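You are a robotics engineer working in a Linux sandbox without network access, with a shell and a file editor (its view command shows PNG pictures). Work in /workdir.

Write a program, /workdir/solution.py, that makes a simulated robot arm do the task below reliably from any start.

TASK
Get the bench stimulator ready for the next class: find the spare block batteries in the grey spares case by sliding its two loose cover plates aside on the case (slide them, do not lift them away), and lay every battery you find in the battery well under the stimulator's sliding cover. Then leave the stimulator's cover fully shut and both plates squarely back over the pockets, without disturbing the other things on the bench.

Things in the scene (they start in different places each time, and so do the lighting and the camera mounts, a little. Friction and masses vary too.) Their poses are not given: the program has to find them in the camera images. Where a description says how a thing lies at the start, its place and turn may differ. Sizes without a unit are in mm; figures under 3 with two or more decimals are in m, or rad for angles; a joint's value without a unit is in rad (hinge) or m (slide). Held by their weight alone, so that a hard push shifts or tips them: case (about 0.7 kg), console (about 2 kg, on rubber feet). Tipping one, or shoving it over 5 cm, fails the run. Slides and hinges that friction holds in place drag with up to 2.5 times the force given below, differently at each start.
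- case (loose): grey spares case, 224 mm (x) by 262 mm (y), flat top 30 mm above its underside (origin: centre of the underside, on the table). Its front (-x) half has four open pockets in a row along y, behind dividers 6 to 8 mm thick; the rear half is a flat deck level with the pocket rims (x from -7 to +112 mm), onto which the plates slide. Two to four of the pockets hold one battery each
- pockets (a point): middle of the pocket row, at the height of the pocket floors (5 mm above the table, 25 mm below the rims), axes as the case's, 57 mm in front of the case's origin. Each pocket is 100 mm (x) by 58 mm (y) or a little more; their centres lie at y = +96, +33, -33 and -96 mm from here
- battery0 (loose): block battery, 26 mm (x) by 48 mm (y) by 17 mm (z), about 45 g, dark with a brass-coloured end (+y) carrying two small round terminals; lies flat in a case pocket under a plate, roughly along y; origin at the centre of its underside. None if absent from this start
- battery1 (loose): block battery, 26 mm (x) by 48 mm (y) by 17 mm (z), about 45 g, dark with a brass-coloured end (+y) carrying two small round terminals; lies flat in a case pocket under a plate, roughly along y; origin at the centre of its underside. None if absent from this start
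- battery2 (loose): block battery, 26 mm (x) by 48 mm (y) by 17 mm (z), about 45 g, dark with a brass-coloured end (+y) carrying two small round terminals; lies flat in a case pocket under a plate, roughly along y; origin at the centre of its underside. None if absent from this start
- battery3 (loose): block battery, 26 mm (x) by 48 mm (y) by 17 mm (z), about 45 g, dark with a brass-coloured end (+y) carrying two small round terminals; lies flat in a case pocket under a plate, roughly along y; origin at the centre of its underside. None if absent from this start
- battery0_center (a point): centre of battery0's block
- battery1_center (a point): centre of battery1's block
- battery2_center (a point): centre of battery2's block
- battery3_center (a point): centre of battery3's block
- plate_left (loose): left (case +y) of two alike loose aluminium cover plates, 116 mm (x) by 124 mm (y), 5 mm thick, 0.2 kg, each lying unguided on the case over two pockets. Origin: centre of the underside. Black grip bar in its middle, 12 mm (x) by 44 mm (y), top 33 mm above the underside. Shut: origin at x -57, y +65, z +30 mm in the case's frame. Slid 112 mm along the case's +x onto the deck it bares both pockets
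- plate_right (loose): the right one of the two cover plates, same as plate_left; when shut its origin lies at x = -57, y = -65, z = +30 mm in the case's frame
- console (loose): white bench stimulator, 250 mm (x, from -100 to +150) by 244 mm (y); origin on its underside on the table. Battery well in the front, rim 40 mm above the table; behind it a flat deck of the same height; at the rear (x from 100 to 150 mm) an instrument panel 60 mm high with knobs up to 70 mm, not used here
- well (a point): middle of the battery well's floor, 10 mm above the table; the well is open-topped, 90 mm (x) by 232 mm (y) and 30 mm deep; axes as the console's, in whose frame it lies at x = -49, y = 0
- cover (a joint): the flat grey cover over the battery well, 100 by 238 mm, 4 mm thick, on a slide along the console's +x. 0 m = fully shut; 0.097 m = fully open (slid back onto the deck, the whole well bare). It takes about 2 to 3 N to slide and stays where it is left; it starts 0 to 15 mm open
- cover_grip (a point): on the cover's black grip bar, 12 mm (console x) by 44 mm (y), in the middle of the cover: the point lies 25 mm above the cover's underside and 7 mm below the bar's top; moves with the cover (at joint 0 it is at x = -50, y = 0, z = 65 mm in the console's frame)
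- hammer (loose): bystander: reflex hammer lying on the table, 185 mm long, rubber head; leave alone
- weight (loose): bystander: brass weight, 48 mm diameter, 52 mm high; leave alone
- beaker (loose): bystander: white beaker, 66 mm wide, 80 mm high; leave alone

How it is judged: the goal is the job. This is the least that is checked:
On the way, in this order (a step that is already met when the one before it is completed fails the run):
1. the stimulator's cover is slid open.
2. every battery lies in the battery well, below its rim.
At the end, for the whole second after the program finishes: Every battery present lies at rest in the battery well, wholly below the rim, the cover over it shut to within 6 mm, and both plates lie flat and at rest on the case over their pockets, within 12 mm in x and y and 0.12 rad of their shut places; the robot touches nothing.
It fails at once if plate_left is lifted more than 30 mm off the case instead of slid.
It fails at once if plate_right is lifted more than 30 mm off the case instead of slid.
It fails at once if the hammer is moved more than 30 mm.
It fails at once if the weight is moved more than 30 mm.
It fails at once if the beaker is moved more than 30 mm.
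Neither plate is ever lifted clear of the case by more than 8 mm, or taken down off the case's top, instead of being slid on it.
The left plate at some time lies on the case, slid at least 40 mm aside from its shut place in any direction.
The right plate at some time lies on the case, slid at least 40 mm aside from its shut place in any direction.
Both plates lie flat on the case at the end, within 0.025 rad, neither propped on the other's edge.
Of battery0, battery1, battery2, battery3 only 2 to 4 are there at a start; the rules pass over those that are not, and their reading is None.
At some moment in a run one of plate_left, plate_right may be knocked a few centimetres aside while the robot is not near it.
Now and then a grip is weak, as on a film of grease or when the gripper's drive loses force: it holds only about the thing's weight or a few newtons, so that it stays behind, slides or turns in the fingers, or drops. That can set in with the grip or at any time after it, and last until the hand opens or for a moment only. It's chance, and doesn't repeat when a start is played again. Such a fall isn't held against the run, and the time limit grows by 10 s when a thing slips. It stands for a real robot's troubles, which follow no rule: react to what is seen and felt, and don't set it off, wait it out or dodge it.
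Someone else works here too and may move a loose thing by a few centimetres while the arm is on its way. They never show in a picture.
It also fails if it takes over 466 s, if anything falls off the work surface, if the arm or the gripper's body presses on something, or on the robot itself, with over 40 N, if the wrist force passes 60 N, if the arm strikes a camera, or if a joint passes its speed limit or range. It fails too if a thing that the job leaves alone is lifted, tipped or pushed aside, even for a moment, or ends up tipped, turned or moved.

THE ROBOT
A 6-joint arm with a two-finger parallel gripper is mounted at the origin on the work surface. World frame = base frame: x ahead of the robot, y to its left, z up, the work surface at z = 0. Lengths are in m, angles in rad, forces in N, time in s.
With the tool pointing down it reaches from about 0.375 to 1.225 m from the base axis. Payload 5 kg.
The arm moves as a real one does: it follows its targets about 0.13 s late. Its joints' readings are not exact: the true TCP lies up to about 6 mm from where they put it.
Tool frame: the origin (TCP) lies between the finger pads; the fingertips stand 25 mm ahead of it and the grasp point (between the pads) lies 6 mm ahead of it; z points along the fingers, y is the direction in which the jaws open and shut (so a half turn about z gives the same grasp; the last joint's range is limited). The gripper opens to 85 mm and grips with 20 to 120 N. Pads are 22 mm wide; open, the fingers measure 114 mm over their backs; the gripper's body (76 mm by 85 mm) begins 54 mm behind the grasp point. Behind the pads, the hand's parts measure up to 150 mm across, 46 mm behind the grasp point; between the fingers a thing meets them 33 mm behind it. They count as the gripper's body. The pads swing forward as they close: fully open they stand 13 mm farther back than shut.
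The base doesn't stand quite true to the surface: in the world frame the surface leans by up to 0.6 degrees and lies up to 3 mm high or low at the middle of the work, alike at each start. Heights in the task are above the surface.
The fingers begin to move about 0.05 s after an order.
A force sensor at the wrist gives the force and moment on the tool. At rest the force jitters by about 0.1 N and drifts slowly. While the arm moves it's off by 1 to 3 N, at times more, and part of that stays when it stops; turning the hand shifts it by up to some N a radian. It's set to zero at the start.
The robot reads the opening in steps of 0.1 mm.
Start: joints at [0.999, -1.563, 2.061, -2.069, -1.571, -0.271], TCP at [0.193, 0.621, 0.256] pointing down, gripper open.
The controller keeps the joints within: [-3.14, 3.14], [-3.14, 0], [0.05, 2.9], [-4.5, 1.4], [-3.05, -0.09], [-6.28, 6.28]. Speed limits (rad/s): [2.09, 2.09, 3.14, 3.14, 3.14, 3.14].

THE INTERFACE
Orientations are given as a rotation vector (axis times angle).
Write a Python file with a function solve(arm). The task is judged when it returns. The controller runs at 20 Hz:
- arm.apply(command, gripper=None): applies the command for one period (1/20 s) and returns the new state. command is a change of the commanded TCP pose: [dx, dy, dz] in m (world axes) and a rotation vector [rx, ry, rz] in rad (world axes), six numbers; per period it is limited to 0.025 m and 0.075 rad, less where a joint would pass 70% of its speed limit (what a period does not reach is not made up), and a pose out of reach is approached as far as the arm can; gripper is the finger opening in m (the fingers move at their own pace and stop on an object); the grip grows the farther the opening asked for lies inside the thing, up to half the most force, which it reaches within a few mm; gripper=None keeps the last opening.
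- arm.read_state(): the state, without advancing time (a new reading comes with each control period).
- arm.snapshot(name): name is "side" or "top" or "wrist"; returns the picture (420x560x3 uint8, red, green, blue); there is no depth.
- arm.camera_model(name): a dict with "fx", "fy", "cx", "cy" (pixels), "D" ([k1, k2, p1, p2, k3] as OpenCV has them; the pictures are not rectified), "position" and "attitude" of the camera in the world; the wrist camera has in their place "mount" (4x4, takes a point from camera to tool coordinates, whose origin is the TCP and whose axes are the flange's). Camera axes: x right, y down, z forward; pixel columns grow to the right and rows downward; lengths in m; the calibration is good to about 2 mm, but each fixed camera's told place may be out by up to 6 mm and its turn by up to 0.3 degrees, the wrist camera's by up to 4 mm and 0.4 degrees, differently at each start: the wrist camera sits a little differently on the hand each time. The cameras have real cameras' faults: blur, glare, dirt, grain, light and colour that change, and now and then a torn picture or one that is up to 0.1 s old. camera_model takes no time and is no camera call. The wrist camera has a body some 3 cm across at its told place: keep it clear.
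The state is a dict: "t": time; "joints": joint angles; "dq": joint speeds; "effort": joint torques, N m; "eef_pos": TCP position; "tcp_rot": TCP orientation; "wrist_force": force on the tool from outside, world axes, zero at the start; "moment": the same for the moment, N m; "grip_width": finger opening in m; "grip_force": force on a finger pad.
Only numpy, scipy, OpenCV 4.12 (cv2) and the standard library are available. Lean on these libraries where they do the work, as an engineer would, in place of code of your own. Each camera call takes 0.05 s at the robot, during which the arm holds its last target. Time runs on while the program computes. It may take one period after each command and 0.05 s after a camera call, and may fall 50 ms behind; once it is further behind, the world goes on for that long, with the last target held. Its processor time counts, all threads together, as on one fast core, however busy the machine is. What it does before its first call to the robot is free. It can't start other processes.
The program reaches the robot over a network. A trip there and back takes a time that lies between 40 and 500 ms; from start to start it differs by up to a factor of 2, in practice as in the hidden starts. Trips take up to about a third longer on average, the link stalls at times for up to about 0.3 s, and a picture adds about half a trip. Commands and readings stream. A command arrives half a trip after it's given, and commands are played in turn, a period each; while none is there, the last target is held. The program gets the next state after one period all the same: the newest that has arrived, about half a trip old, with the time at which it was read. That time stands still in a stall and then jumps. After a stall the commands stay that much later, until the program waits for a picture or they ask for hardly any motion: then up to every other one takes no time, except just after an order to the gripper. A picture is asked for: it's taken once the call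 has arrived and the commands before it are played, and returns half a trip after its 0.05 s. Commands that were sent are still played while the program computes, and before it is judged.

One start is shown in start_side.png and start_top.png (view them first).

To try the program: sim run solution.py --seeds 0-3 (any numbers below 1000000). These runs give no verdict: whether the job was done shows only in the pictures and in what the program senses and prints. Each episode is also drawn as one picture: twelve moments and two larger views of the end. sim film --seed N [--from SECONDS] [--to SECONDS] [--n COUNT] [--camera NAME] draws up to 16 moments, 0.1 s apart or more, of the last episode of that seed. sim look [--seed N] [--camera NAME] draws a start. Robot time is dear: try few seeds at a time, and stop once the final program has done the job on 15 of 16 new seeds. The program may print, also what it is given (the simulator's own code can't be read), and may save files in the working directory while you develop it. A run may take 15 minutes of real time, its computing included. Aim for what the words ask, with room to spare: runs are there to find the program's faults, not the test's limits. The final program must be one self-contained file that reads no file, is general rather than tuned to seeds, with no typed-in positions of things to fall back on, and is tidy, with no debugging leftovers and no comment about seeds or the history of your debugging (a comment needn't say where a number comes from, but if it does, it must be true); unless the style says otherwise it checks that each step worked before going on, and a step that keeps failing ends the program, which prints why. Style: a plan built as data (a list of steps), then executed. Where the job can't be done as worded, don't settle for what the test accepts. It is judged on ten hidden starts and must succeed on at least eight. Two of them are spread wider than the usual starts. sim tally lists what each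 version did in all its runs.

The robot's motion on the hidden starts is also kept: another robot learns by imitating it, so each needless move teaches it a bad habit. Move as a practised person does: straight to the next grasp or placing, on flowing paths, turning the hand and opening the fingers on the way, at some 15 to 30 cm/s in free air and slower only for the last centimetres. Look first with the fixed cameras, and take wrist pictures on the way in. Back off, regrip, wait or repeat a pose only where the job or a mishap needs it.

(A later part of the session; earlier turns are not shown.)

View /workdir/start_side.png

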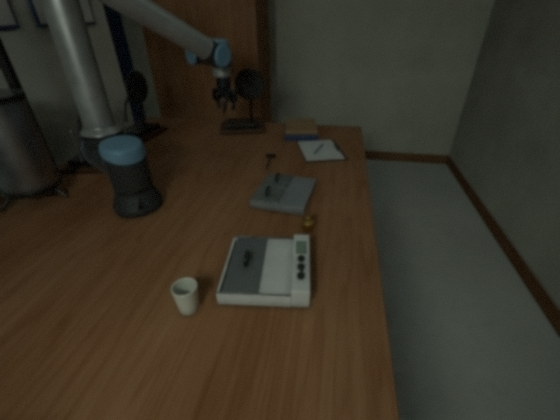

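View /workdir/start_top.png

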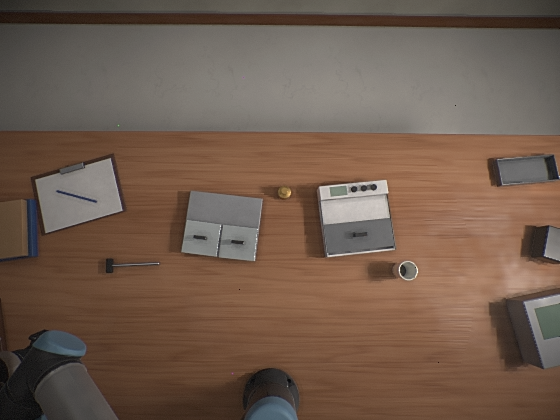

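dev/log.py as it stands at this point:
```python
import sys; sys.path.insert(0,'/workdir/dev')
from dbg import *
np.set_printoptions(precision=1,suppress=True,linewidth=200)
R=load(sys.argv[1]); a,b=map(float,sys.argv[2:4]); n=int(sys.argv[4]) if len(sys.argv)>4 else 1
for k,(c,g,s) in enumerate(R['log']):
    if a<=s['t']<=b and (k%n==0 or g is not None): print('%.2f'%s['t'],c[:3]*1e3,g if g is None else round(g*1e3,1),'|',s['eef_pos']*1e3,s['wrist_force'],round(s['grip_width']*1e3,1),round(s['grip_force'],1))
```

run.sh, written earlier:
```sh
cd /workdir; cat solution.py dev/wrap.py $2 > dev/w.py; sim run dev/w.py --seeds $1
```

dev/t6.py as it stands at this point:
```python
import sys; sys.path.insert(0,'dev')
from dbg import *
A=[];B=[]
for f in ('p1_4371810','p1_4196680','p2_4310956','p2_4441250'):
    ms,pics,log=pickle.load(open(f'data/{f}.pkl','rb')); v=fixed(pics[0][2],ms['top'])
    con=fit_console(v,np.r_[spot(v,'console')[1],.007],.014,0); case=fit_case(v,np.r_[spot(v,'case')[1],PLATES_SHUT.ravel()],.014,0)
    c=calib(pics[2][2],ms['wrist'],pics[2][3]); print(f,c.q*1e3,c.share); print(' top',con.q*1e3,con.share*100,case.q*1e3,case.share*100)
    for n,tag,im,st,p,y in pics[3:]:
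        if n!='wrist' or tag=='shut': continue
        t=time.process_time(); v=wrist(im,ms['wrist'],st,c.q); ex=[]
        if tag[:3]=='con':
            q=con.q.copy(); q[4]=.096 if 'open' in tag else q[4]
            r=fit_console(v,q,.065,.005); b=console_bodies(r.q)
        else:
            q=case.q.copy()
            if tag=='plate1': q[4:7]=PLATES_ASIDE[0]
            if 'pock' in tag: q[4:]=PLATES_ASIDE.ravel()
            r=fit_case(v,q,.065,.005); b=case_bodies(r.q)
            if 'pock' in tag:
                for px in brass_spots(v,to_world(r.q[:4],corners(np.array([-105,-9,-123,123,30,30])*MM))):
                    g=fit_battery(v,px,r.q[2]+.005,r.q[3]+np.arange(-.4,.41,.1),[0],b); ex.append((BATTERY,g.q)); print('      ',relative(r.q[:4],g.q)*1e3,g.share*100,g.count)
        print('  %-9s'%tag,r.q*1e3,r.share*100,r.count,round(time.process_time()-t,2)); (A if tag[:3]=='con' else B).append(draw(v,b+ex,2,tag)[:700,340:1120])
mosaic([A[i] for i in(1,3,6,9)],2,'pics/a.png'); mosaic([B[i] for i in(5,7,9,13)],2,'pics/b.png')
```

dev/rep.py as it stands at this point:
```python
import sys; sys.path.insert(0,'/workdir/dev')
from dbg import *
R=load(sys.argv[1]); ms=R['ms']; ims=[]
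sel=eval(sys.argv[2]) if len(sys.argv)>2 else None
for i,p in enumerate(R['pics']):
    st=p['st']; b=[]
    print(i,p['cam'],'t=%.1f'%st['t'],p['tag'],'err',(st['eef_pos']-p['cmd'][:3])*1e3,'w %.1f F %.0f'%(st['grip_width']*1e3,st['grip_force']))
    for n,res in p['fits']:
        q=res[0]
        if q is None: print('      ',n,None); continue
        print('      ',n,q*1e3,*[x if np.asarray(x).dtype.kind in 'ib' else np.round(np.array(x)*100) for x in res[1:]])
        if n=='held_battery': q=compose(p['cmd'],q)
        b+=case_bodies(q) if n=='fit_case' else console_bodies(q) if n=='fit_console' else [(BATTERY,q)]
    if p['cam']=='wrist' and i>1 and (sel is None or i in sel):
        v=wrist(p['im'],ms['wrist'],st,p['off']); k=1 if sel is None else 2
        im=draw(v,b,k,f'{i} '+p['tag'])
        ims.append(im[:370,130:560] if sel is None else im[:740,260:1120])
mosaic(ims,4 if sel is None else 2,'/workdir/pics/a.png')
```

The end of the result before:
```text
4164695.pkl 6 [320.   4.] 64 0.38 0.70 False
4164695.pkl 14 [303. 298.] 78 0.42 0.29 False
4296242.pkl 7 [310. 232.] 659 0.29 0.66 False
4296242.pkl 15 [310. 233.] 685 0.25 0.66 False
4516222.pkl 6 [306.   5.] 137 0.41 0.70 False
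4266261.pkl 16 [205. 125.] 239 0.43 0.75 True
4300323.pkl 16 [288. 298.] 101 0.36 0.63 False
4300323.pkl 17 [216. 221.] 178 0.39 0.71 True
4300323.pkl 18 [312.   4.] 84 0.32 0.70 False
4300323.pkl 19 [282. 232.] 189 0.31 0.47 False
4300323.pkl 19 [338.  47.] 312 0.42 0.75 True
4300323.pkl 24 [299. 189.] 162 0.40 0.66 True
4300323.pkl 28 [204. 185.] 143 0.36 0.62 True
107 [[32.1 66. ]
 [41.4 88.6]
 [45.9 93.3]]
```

```bash
cd /workdir; mv data/r_* data/old; bash dev/run.sh 10 dev/drop.py; bash dev/run.sh 12-14 dev/drop.py
```

```text
seed 10: ran (93.13 s, 8.22 s of it while the program computed)
  peaks (forces smoothed over 0.04 s; joint_speed as a share of its limit): {'wrist_N': 17.78, 'joint_speed': 0.35}; upsets: ['plate_left knocked at 16.9 s']
  printed:
    0.0 key 4564713
    26.2 INJECT drop near [ 563.9   85.5  127.4 -119.7]
    27.2 Setback in 'lay the batteries in the well': the fingers lost their hold.
    43.3 INJECT drop near [ 504.  -244.5  127.9   12.6]
    44.5 Setback in 'lay the batteries in the well': the fingers lost their hold.
    51.0 Setback in 'lay the batteries in the well': the wrist camera does not show the case clearly.
    54.9 Setback in 'lay the batteries in the well': the wrist camera does not show the case clearly.
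    59.0 Setback in 'lay the batteries in the well': the wrist camera does not show the case clearly.
    63.1 Setback in 'lay the batteries in the well': the wrist camera does not show the case clearly.
    67.0 Setback in 'lay the batteries in the well': the wrist camera does not show the case clearly.
    71.2 Setback in 'lay the batteries in the well': the wrist camera does not show the case clearly.
    75.3 Setback in 'lay the batteries in the well': the wrist camera does not show the case clearly.
    79.3 Setback in 'lay the batteries in the well': the wrist camera does not show the case clearly.
    83.4 Setback in 'lay the batteries in the well': the wrist camera does not show the case clearly.
    87.5 Setback in 'lay the batteries in the well': the wrist camera does not show the case clearly.
    91.4 Setback in 'lay the batteries in the well': the wrist camera does not show the case clearly.
    91.4 Stopped: could not lay the batteries in the well: the wrist camera does not show the case clearly.
    91.4 cover 95.9 plates [155.5  -2.4 -23.7 110.9  -0.3  -2. ] well [[-27, 57, 18, -61]]
seed 10 drawn, picture: /workdir/pics/film_16_10.png
1 run
seed 12: stopped at 49.35 s: the force at the wrist passed 60 N (49.35 s, 3.23 s of it while the program computed)
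  peaks (forces smoothed over 0.04 s; joint_speed as a share of its limit): {'wrist_N': 64.89, 'joint_speed': 0.38}; upsets: ['plate_left knocked at 16.9 s']
  printed:
    0.0 key 4392581
    28.6 INJECT drop near [ 553.9  313.6  132.  -119.9]
    30.4 Setback in 'lay the batteries in the well': the fingers lost their hold.
    46.8 INJECT drop near [ 547.   436.3  134.6 -120.3]
    49.1 cover 96.7 plates [134.1   5.5  -6.3 109.1  -1.6  -1.4] well []
seed 13: ran (59.46 s, 2.92 s of it while the program computed)
  peaks (forces smoothed over 0.04 s; joint_speed as a share of its limit): {'wrist_N': 9.28, 'joint_speed': 0.28}; upsets: ['console was moved 32 mm at 3.4 s', 'plate_left knocked at 48.4 s']
  printed:
    0.0 key 4539531
    24.7 INJECT drop near [498.   -1.6 130.9 -78.4]
    26.3 Setback in 'lay the batteries in the well': the fingers lost their hold.
    53.2 Setback in 'check the plates': the plates do not show clearly.
    54.2 Setback in 'check the plates': the plates do not show clearly.
    55.1 Setback in 'check the plates': the plates do not show clearly.
    56.1 Setback in 'check the plates': the plates do not show clearly.
    56.9 Setback in 'check the plates': the plates do not show clearly.
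    57.8 Setback in 'check the plates': the plates do not show clearly.
    57.8 Stopped: could not check the plates: the plates do not show clearly.
    57.8 cover -0.0 plates [ 0.   0.   0.   1.7 -0.3  2.9] well [[-21, -59, 18, -22], [-49, 61, 18, 23]]
seed 14: ran (94.43 s, 20.96 s of it while the program computed)
  peaks (forces smoothed over 0.04 s; joint_speed as a share of its limit): {'wrist_N': 9.51, 'joint_speed': 0.27}; upsets: ['plate_right knocked at 54.0 s']
  printed:
    0.0 key 4508236
    25.7 INJECT drop near [ 553.1 -288.2  129.7  -32.2]
    26.8 Setback in 'lay the batteries in the well': the fingers lost their hold.
    45.1 INJECT drop near [ 547.2 -277.5  131.   269.4]
    45.2 Setback in 'lay the batteries in the well': the fingers lost their hold.
    64.0 Setback in 'lay the batteries in the well': a plate lies over a pocket.
    70.8 A battery is hemmed in and is drawn clear.
    70.8 Setback in 'lay the batteries in the well': there is no room for the fingers beside the battery.
    73.6 A battery is hemmed in and is drawn clear.
    73.6 Setback in 'lay the batteries in the well': there is no room for the fingers beside the battery.
    76.6 A battery is hemmed in and is drawn clear.
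    76.6 Setback in 'lay the batteries in the well': there is no room for the fingers beside the battery.
    79.0 A battery is hemmed in and is drawn clear.
    79.0 Setback in 'lay the batteries in the well': there is no room for the fingers beside the battery.
    81.4 A battery is hemmed in and is drawn clear.
    81.4 Setback in 'lay the batteries in the well': there is no room for the fingers beside the battery.
    84.0 A battery is hemmed in and is drawn clear.
    84.0 Setback in 'lay the batteries in the well': there is no room for the fingers beside the battery.
    86.9 A battery is hemmed in and is drawn clear.
    86.9 Setback in 'lay the batteries in the well': there is no room for the fingers beside the battery.
    89.1 A battery is hemmed in and is drawn clear.
    89.1 Setback in 'lay the batteries in the well': there is no room for the fingers beside the battery.
    91.7 A battery is hemmed in and is drawn clear.
    91.7 Setback in 'lay the batteries in the well': there is no room for the fingers beside the battery.
    91.7 Stopped: could not lay the batteries in the well: there is no room for the fingers beside the battery.
    91.7 cover 96.9 plates [112.3   5.8 -32.8 111.9  -0.8  -2.8] well [[-50, 82, 18, -3], [-49, 27, 21, 0]]
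seed 12 drawn, picture: /workdir/pics/film_19_12.png
seed 13 drawn, picture: /workdir/pics/film_19_13.png
seed 14 drawn, picture: /workdir/pics/film_19_14.png
3 run
```

```bash
cd /workdir; python3 dev/rep.py 4564713 "range(8,16)"| sed -n '/^8 /,/^16 /p'; python3 -c "
import cv2;cv2.imwrite('pics/b.png',cv2.resize(cv2.imread('pics/a.png'),None,fx=.6,fy=.6,interpolation=cv2.INTER_AREA))"; python3 dev/rep.py 4392581 | sed -n '/^6 /,$p'; python3 dev/log.py 4392581 47 50 2
```

View /workdir/pics/b.png

View /workdir/pics/a.png

```text
8 wrist t=29.1 lay the batteries in the well err [-0. -0.  0.] w 44.1 F 0
       fallen_battery [ 549.7   83.7   32.2 1457.4 -619.9    6.7] 60.0 81.0
9 wrist t=32.4 lay the batteries in the well err [-0. -0.  0.] w 44.1 F 0
       fallen_battery [ 549.5   81.3   34.2 1455.8 -639.6  -43.3] 55.0 83.0
10 wrist t=37.6 lay the batteries in the well err [-0.  0. -0.] w 26.2 F 59
       fit_console [ 549.3 -311.2    3.4  -55.8   94.7] [92. 12.] [99  8]
       held_battery [   0.    -0.   -19.   -25.9 -639.6  -43.3] False
11 wrist t=40.7 lay the batteries in the well err [0. 0. 0.] w 44.1 F 0
       fallen_battery [ 504.4 -238.3   21.9   82.4   -0.     0. ] 55.0 98.0
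12 wrist t=44.5 lay the batteries in the well err [-0.  0. -0.] w 12.0 F 0
       fit_console [ 549.7 -310.1    3.1  -54.6   96.8] [86. 47.] [123  36]
13 wrist t=45.9 lay the batteries in the well err [0. 0. 0.] w 44.1 F 0
       fallen_battery [ 525.4 -251.5   21.5 -115.9   -0.    -0. ] 66.0 88.0
14 wrist t=48.6 lay the batteries in the well err [-0. -0.  0.] w 44.1 F 0
       fit_case [ 651.8  174.8    6.1  -26.7   98.4   61.9  -27.    66.6  -71.8 -219.1] [14.  4. 20.] [121  28  88]
15 wrist t=49.4 lay the batteries in the well err [-0.  0. -0.] w 44.1 F 0
       fit_case [ 651.7  174.6    5.9  -25.2   98.    61.8  -28.6   66.7  -72.  -224. ] [14.  3. 20.] [120  29  88]
16 wrist t=51.0 lay the batteries in the well err [0. 0. 0.] w 44.1 F 0
6 wrist t=22.4 lay the batteries in the well err [ 0. -0.  0.] w 44.1 F 0
       fit_case [ 638.5 -239.6    5.3  -99.9   48.4   60.8    1.6   52.5  -66.6   -0.7] [74. 46. 84.] [136  72  82]
       battery_at [ 600.6 -140.4   18.8  -41.9   -0.    -0.1] 55.0 89.0
       battery_at [ 567.6 -328.3   18.8   43.9    0.    -0. ] 44.0 94.0
       battery_at [ 587.6 -268.4   18.8 -131.7   -0.    -0.1] 50.0 98.0
       battery_at [ 594.6 -201.7   18.8 -275.3   -0.    -0. ] 54.0 95.0
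7 wrist t=24.2 lay the batteries in the well err [ 0. -0. -0.] w 44.1 F 0
       fit_case [ 639.8 -239.7    4.8  -99.8   49.1   61.5    2.2   52.1  -66.6   -1.4] [80. 36. 87.] [129  70  67]
       battery_at [ 568.5 -328.4   18.3    8.5   -0.     0. ] 37.0 95.0
       battery_at [ 595.8 -201.8   18.2 -272.2   -0.    -0. ] 54.0 96.0
       battery_at [ 601.7 -140.7   18.2  -31.8   -0.    -0.1] 45.0 70.0
       battery_at [ 588.7 -268.4   18.3 -125.8   -0.1   -0.1] 45.0 99.0
8 wrist t=30.4 lay the batteries in the well err [-0. -0. -0.] w 12.0 F 0
       fit_console [ 585.9  349.9    8.2 -121.8   98.5] [83. 83.] [118  24]
9 wrist t=32.0 lay the batteries in the well err [0. 0. 0.] w 44.1 F 0
       fallen_battery [ 574.2  345.    31.2 -134.     0.  1570.8] 59.0 100.0
10 wrist t=35.5 lay the batteries in the well err [ 0.  0. -0.] w 44.1 F 0
       fallen_battery [ 574.3  344.5   31.2 -147.1    0.  1570.8] 62.0 94.0
11 wrist t=40.7 lay the batteries in the well err [-0. -0. -0.] w 46.5 F 62
       fit_console [ 585.8  349.6    8.2 -120.4   98.7] [95. 67.] [109  15]
       held_battery [   -0.     -7.    -16.5 -1570.8     0.   1570.8] False
12 wrist t=43.9 lay the batteries in the well err [0. 0. 0.] w 44.1 F 0
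       fallen_battery [  547.1   447.6    31.1 -1685.7    -0.   1570.7] 53.0 94.0
13 wrist t=48.0 lay the batteries in the well err [ 0. -0.  0.] w 50.7 F 0
       fit_console [ 586.2  349.4    8.2 -117.2   98.6] [87. 72.] [110  18]
       held_battery [    0.2     0.1   -22.1 -1563.8     4.8    69.1] True
47.00 [0. 0. 0.] None | [547.1 447.4  94.1] [-1.1  0.3  0.1] 46.7 61.5
48.08 [ 0.   0.1 -0.4] 12.0 | [547.  436.2 134.6] [-0.2  0.1  0.3] 50.7 0.0
48.12 [ 0.1  0.4 -1.5] None | [547.  436.2 134.6] [-0.3 -0.2  0.3] 50.7 0.0
48.23 [ 0.2  1.5 -5.3] None | [547.  436.2 134.6] [-0.2 -0.1  0.2] 50.7 0.0
48.29 [ 0.2  1.6 -7.7] None | [547.  436.2 134.6] [-0.3  0.   0.4] 50.7 0.0
48.38 [ 0.1  0.7 -8. ] None | [547.  436.2 134.6] [-0.2 -0.1  0.3] 50.7 0.0
48.48 [ 0.   0.  -7.5] None | [547.  436.2 134.6] [-0.3 -0.1  0.3] 50.7 0.0
48.63 [ 0.   0.  -4.5] None | [547.  436.3 134.5] [-0.2  0.2  0.4] 44.8 0.0
48.73 [ 0.  0. -3.] None | [547.1 436.6 133.4] [ 0.2 -0.2  1.4] 31.1 0.0
48.83 [ 0.   0.  -2.4] None | [547.4 438.2 127.9] [-0.3 -0.7  1.7] 16.1 0.0
48.92 [ 0.   0.  -0.5] None | [547.8 440.7 117.9] [-1.   0.5  0.7] 12.0 0.0
49.02 [0. 0. 0.] None | [548.1 443.1 103.4] [-0.3  1.1  0.1] 12.0 0.0
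```

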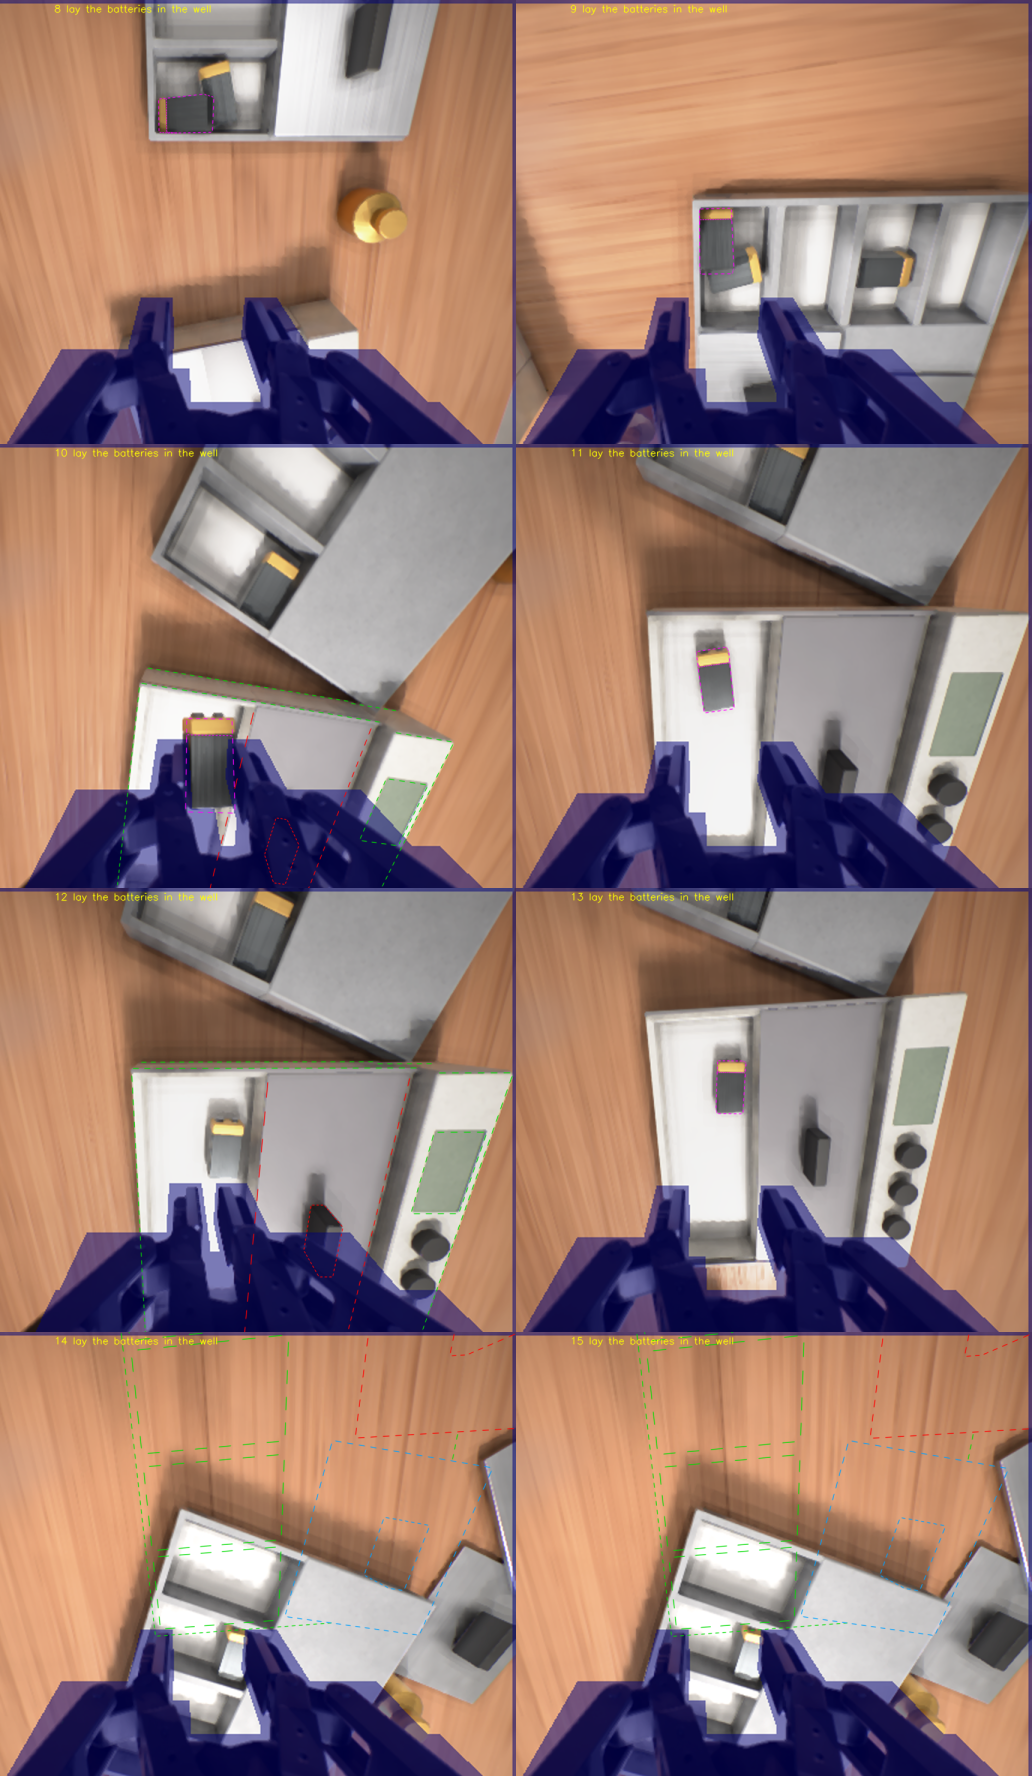

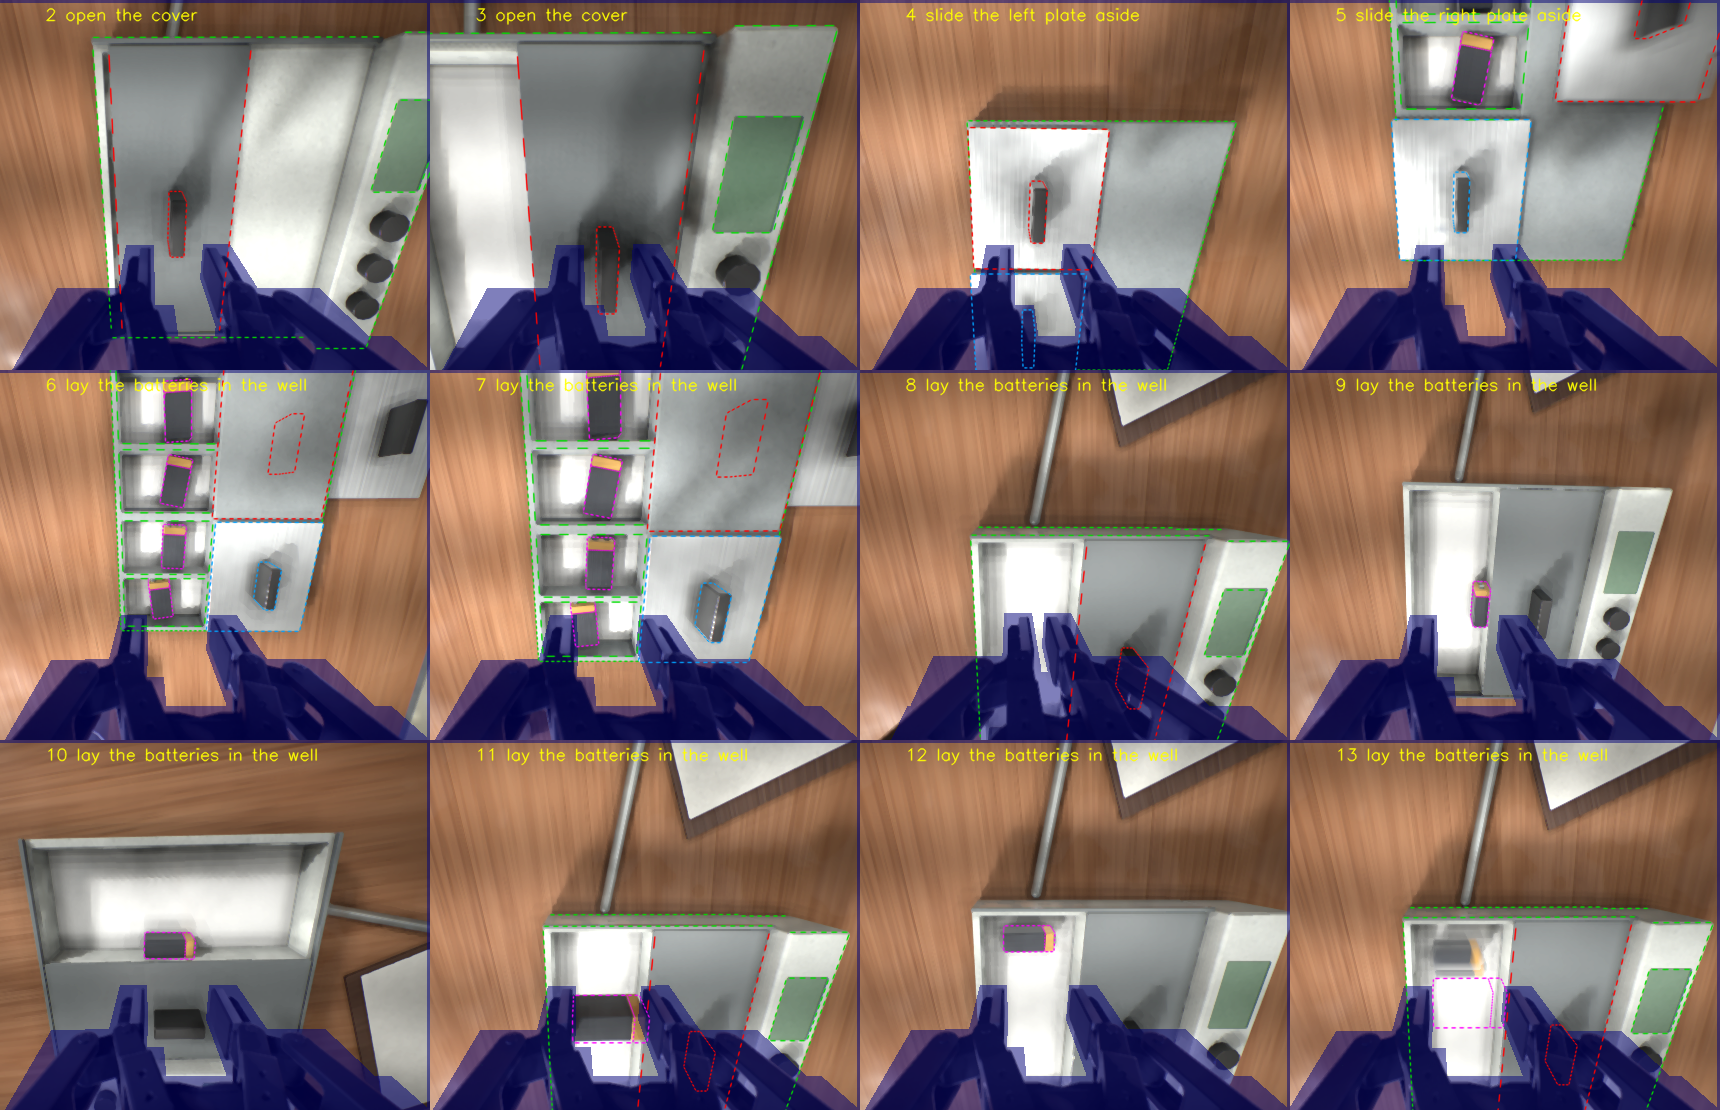

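```bash
cd /workdir; sim film --seed 12 --from 16.6 --to 18.4 --n 12 --camera wrist;  python3 dev/rep.py 4539531 "range(14,18)" | sed -n '/^13 /,/^19 /p'; cp pics/a.png pics/b.png; python3 dev/rep.py 4508236 | sed -n '/^8 /,/^23 /p'
```

View /workdir/pics/part_3_12.png

View /workdir/pics/b.png

View /workdir/pics/a.png

```text
picture: /workdir/pics/part_3_12.png
13 wrist t=41.1 shut the cover err [ 0.  0. -0.] w 36.0 F 0
       fit_console [ 533.8   88.4    6.2 -151.8   -0. ] [100.  91.] [22 58]
14 wrist t=43.8 slide the left plate back err [-0.  0. -0.] w 36.0 F 0
       fit_case [ 555.2 -272.1    4.1  -71.3   56.1   65.2   -6.7   53.   -66.9   -9.9] [ 96.  86. 100.] [140  80  16]
15 wrist t=48.7 slide the right plate back err [-0.  0. -0.] w 36.0 F 0
       fit_case [ 555.  -271.9    4.2  -73.7  -51.4   57.4    1.9   53.1  -66.8   -0.4] [98. 42. 87.] [87 50 79]
16 wrist t=53.2 check the plates err [ 0. -0.  0.] w 36.0 F 0
       fit_case [ 554.5 -271.2    5.1  -80.1  -54.1   82.6   -7.1  -55.9  -64.9    4.6] [100.  49.  99.] [77 68 79]
17 wrist t=54.2 check the plates err [ 0. -0.  0.] w 36.0 F 0
       fit_case [ 554.3 -271.1    5.4  -80.1  -54.1   78.6    4.5  -55.5  -65.1    4.2] [100.  49.  99.] [78 69 79]
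18 wrist t=55.1 check the plates err [ 0.  0. -0.] w 36.0 F 0
       fit_case [ 554.1 -271.     5.6  -79.5  -53.8   78.7    3.5  -55.4  -65.3    3.1] [100.  50.  99.] [78 70 79]
19 wrist t=56.1 check the plates err [ 0.  0. -0.] w 36.0 F 0
8 wrist t=28.8 lay the batteries in the well err [-0.   0.2 -0.1] w 44.1 F 0
       fallen_battery [ 542.4 -264.5   21.4  157.1   -0.1 1570.7] 51.0 98.0
9 wrist t=31.6 lay the batteries in the well err [-0. -0. -0.] w 44.1 F 0
       fit_case [ 620.5 -283.5    3.5   99.9   56.1   65.4    1.5   52.7  -66.8    0.9] [ 61. 100.  71.] [140  72   7]
       battery_at [ 557.8 -193.3   17.    90.5   -0.     0. ] 50.0 96.0
       battery_at [ 570.7 -255.4   17.    65.4    0.     0. ] 59.0 96.0
       battery_at [ 545.8 -264.4   21.5  313.8   -0.  1570.8] 38.0 99.0
10 wrist t=36.6 lay the batteries in the well err [-0. -0. -0.] w 24.5 F 60
       fit_console [521.4 197.7   6.5  74.6  97.1] [69. 80.] [119  25]
       held_battery [  0.   0. -19.   0.  -0.   0.] False
11 wrist t=42.4 lay the batteries in the well err [-0. -0. -0.] w 44.1 F 0
       fit_case [ 620.5 -284.8    3.5  106.4   56.    65.8   -0.2   53.2  -66.6   -3.1] [82. 84. 97.] [122  31  88]
       battery_at [ 542.8 -264.3   21.5  175.3   -0.  1570.7] 47.0 96.0
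       battery_at [ 570.2 -256.    17.    67.5    0.     0.1] 44.0 97.0
       battery_at [ 565.1 -386.5   17.   309.7    0.     0. ] 41.0 98.0
12 wrist t=47.1 lay the batteries in the well err [-0. -0. -0.] w 44.1 F 0
       fallen_battery [ 559.  -385.7   21.5  305.5   -0.  1570.7] 39.0 71.0
       fallen_battery [  480.7  -544.4    18.  -1477.7    -0.   1570.8] 22.0 79.0
13 wrist t=50.3 lay the batteries in the well err [-0.  0. -0.] w 44.1 F 0
       fit_case [ 620.6 -283.8    3.6  105.7   55.6   65.9    0.7   52.9  -66.6   -2.7] [82. 87. 97.] [121  30  88]
       battery_at [ 570.2 -255.    17.1   66.     0.     0.1] 44.0 97.0
       battery_at [ 564.2 -385.1   17.1  317.2    0.     0. ] 39.0 98.0
       battery_at [ 543.6 -263.1   21.6  193.3   -0.  1570.8] 45.0 95.0
14 wrist t=56.1 lay the batteries in the well err [-0. -0. -0.] w 24.5 F 60
       fit_console [520.5 198.8   6.5  62.   97.3] [100.  92.] [89 63]
       battery_at [465.8 277.8  25.   58.6   0.    0.1] 66.0 93.0
       held_battery [ -0.   0. -19.  -0.   0.   0.] False
15 wrist t=61.1 lay the batteries in the well err [-0.  0. -0.] w 44.1 F 0
       fit_case [ 620.4 -280.4    3.7  107.1   55.1   66.8  -34.4   34.5  -58.7  -71. ] [ 52. 100.  84.] [136  88  50]
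16 wrist t=62.3 lay the batteries in the well err [-0.  0. -0.] w 44.1 F 0
       fit_case [ 620.1 -278.9    3.6  106.4   55.2   66.1  -34.    34.7  -59.5  -70.7] [ 54. 100.  82.] [138  88  51]
17 wrist t=64.0 lay the batteries in the well err [-0. -0. -0.] w 44.1 F 0
       fit_case [ 620.1 -282.9    4.2  107.9   55.1   70.4  -35.8   34.6  -55.3  -74.3] [ 95. 100.  85.] [152  88  60]
       battery_at [ 570.  -254.7   17.7   90.8   -0.     0. ] 48.0 94.0
       battery_at [ 541.7 -263.5   22.2  141.3   -0.  1570.9] 50.0 97.0
18 wrist t=66.1 slide the right plate aside err [-0.  0. -0.] w 36.0 F 0
       fit_case [ 621.  -283.     4.6  107.3   54.6   70.6  -32.4   34.9  -55.   -69.6] [94. 76. 89.] [138  50  79]
       battery_at [ 570.2 -255.3   18.1   61.1   -0.     0. ] 48.0 99.0
       battery_at [ 543.5 -263.8   22.6  194.9   -0.2 1570.8] 51.0 100.0
19 wrist t=70.8 lay the batteries in the well err [ 0. -0. -0.] w 44.1 F 0
       fit_case [ 620.2 -283.2    3.7  105.9   55.1   70.8  -32.7   54.8  -65.8   -3.9] [ 83. 100.  92.] [121  88  37]
       battery_at [ 570.  -255.1   17.2   75.9    0.     0. ] 47.0 97.0
       battery_at [ 541.8 -264.    21.7  130.3   -0.1 1570.9] 52.0 98.0
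20 wrist t=73.6 lay the batteries in the well err [-0. -0. -0.] w 44.1 F 0
       fit_case [ 620.6 -283.4    3.6  105.9   55.2   70.7  -33.2   54.8  -65.8   -4.1] [ 81. 100.  97.] [119  88  36]
       battery_at [ 570.6 -255.2   17.    86.     0.     0. ] 46.0 96.0
       battery_at [ 542.2 -264.1   21.5  131.8   -0.1 1570.9] 52.0 100.0
21 wrist t=76.6 lay the batteries in the well err [-0.  0. -0.] w 44.1 F 0
       fit_case [ 620.6 -283.4    3.5  106.    55.3   70.8  -32.9   55.   -65.8   -2.3] [81. 99. 95.] [121  88  37]
       battery_at [ 570.5 -255.2   16.9   69.5   -0.     0. ] 48.0 97.0
       battery_at [ 542.1 -264.    21.4  132.    -0.1 1570.9] 51.0 99.0
22 wrist t=79.0 lay the batteries in the well err [-0.  0. -0.] w 44.1 F 0
       fit_case [ 620.5 -283.5    3.4  105.9   55.4   70.8  -32.8   55.   -65.8   -2.9] [ 82. 100.  94.] [119  88  36]
       battery_at [ 570.4 -255.3   16.9   69.9   -0.     0. ] 47.0 97.0
       battery_at [ 542.2 -264.1   21.4  137.5   -0.1 1570.9] 52.0 99.0
23 wrist t=81.4 lay the batteries in the well err [-0.  0. -0.] w 44.1 F 0
```

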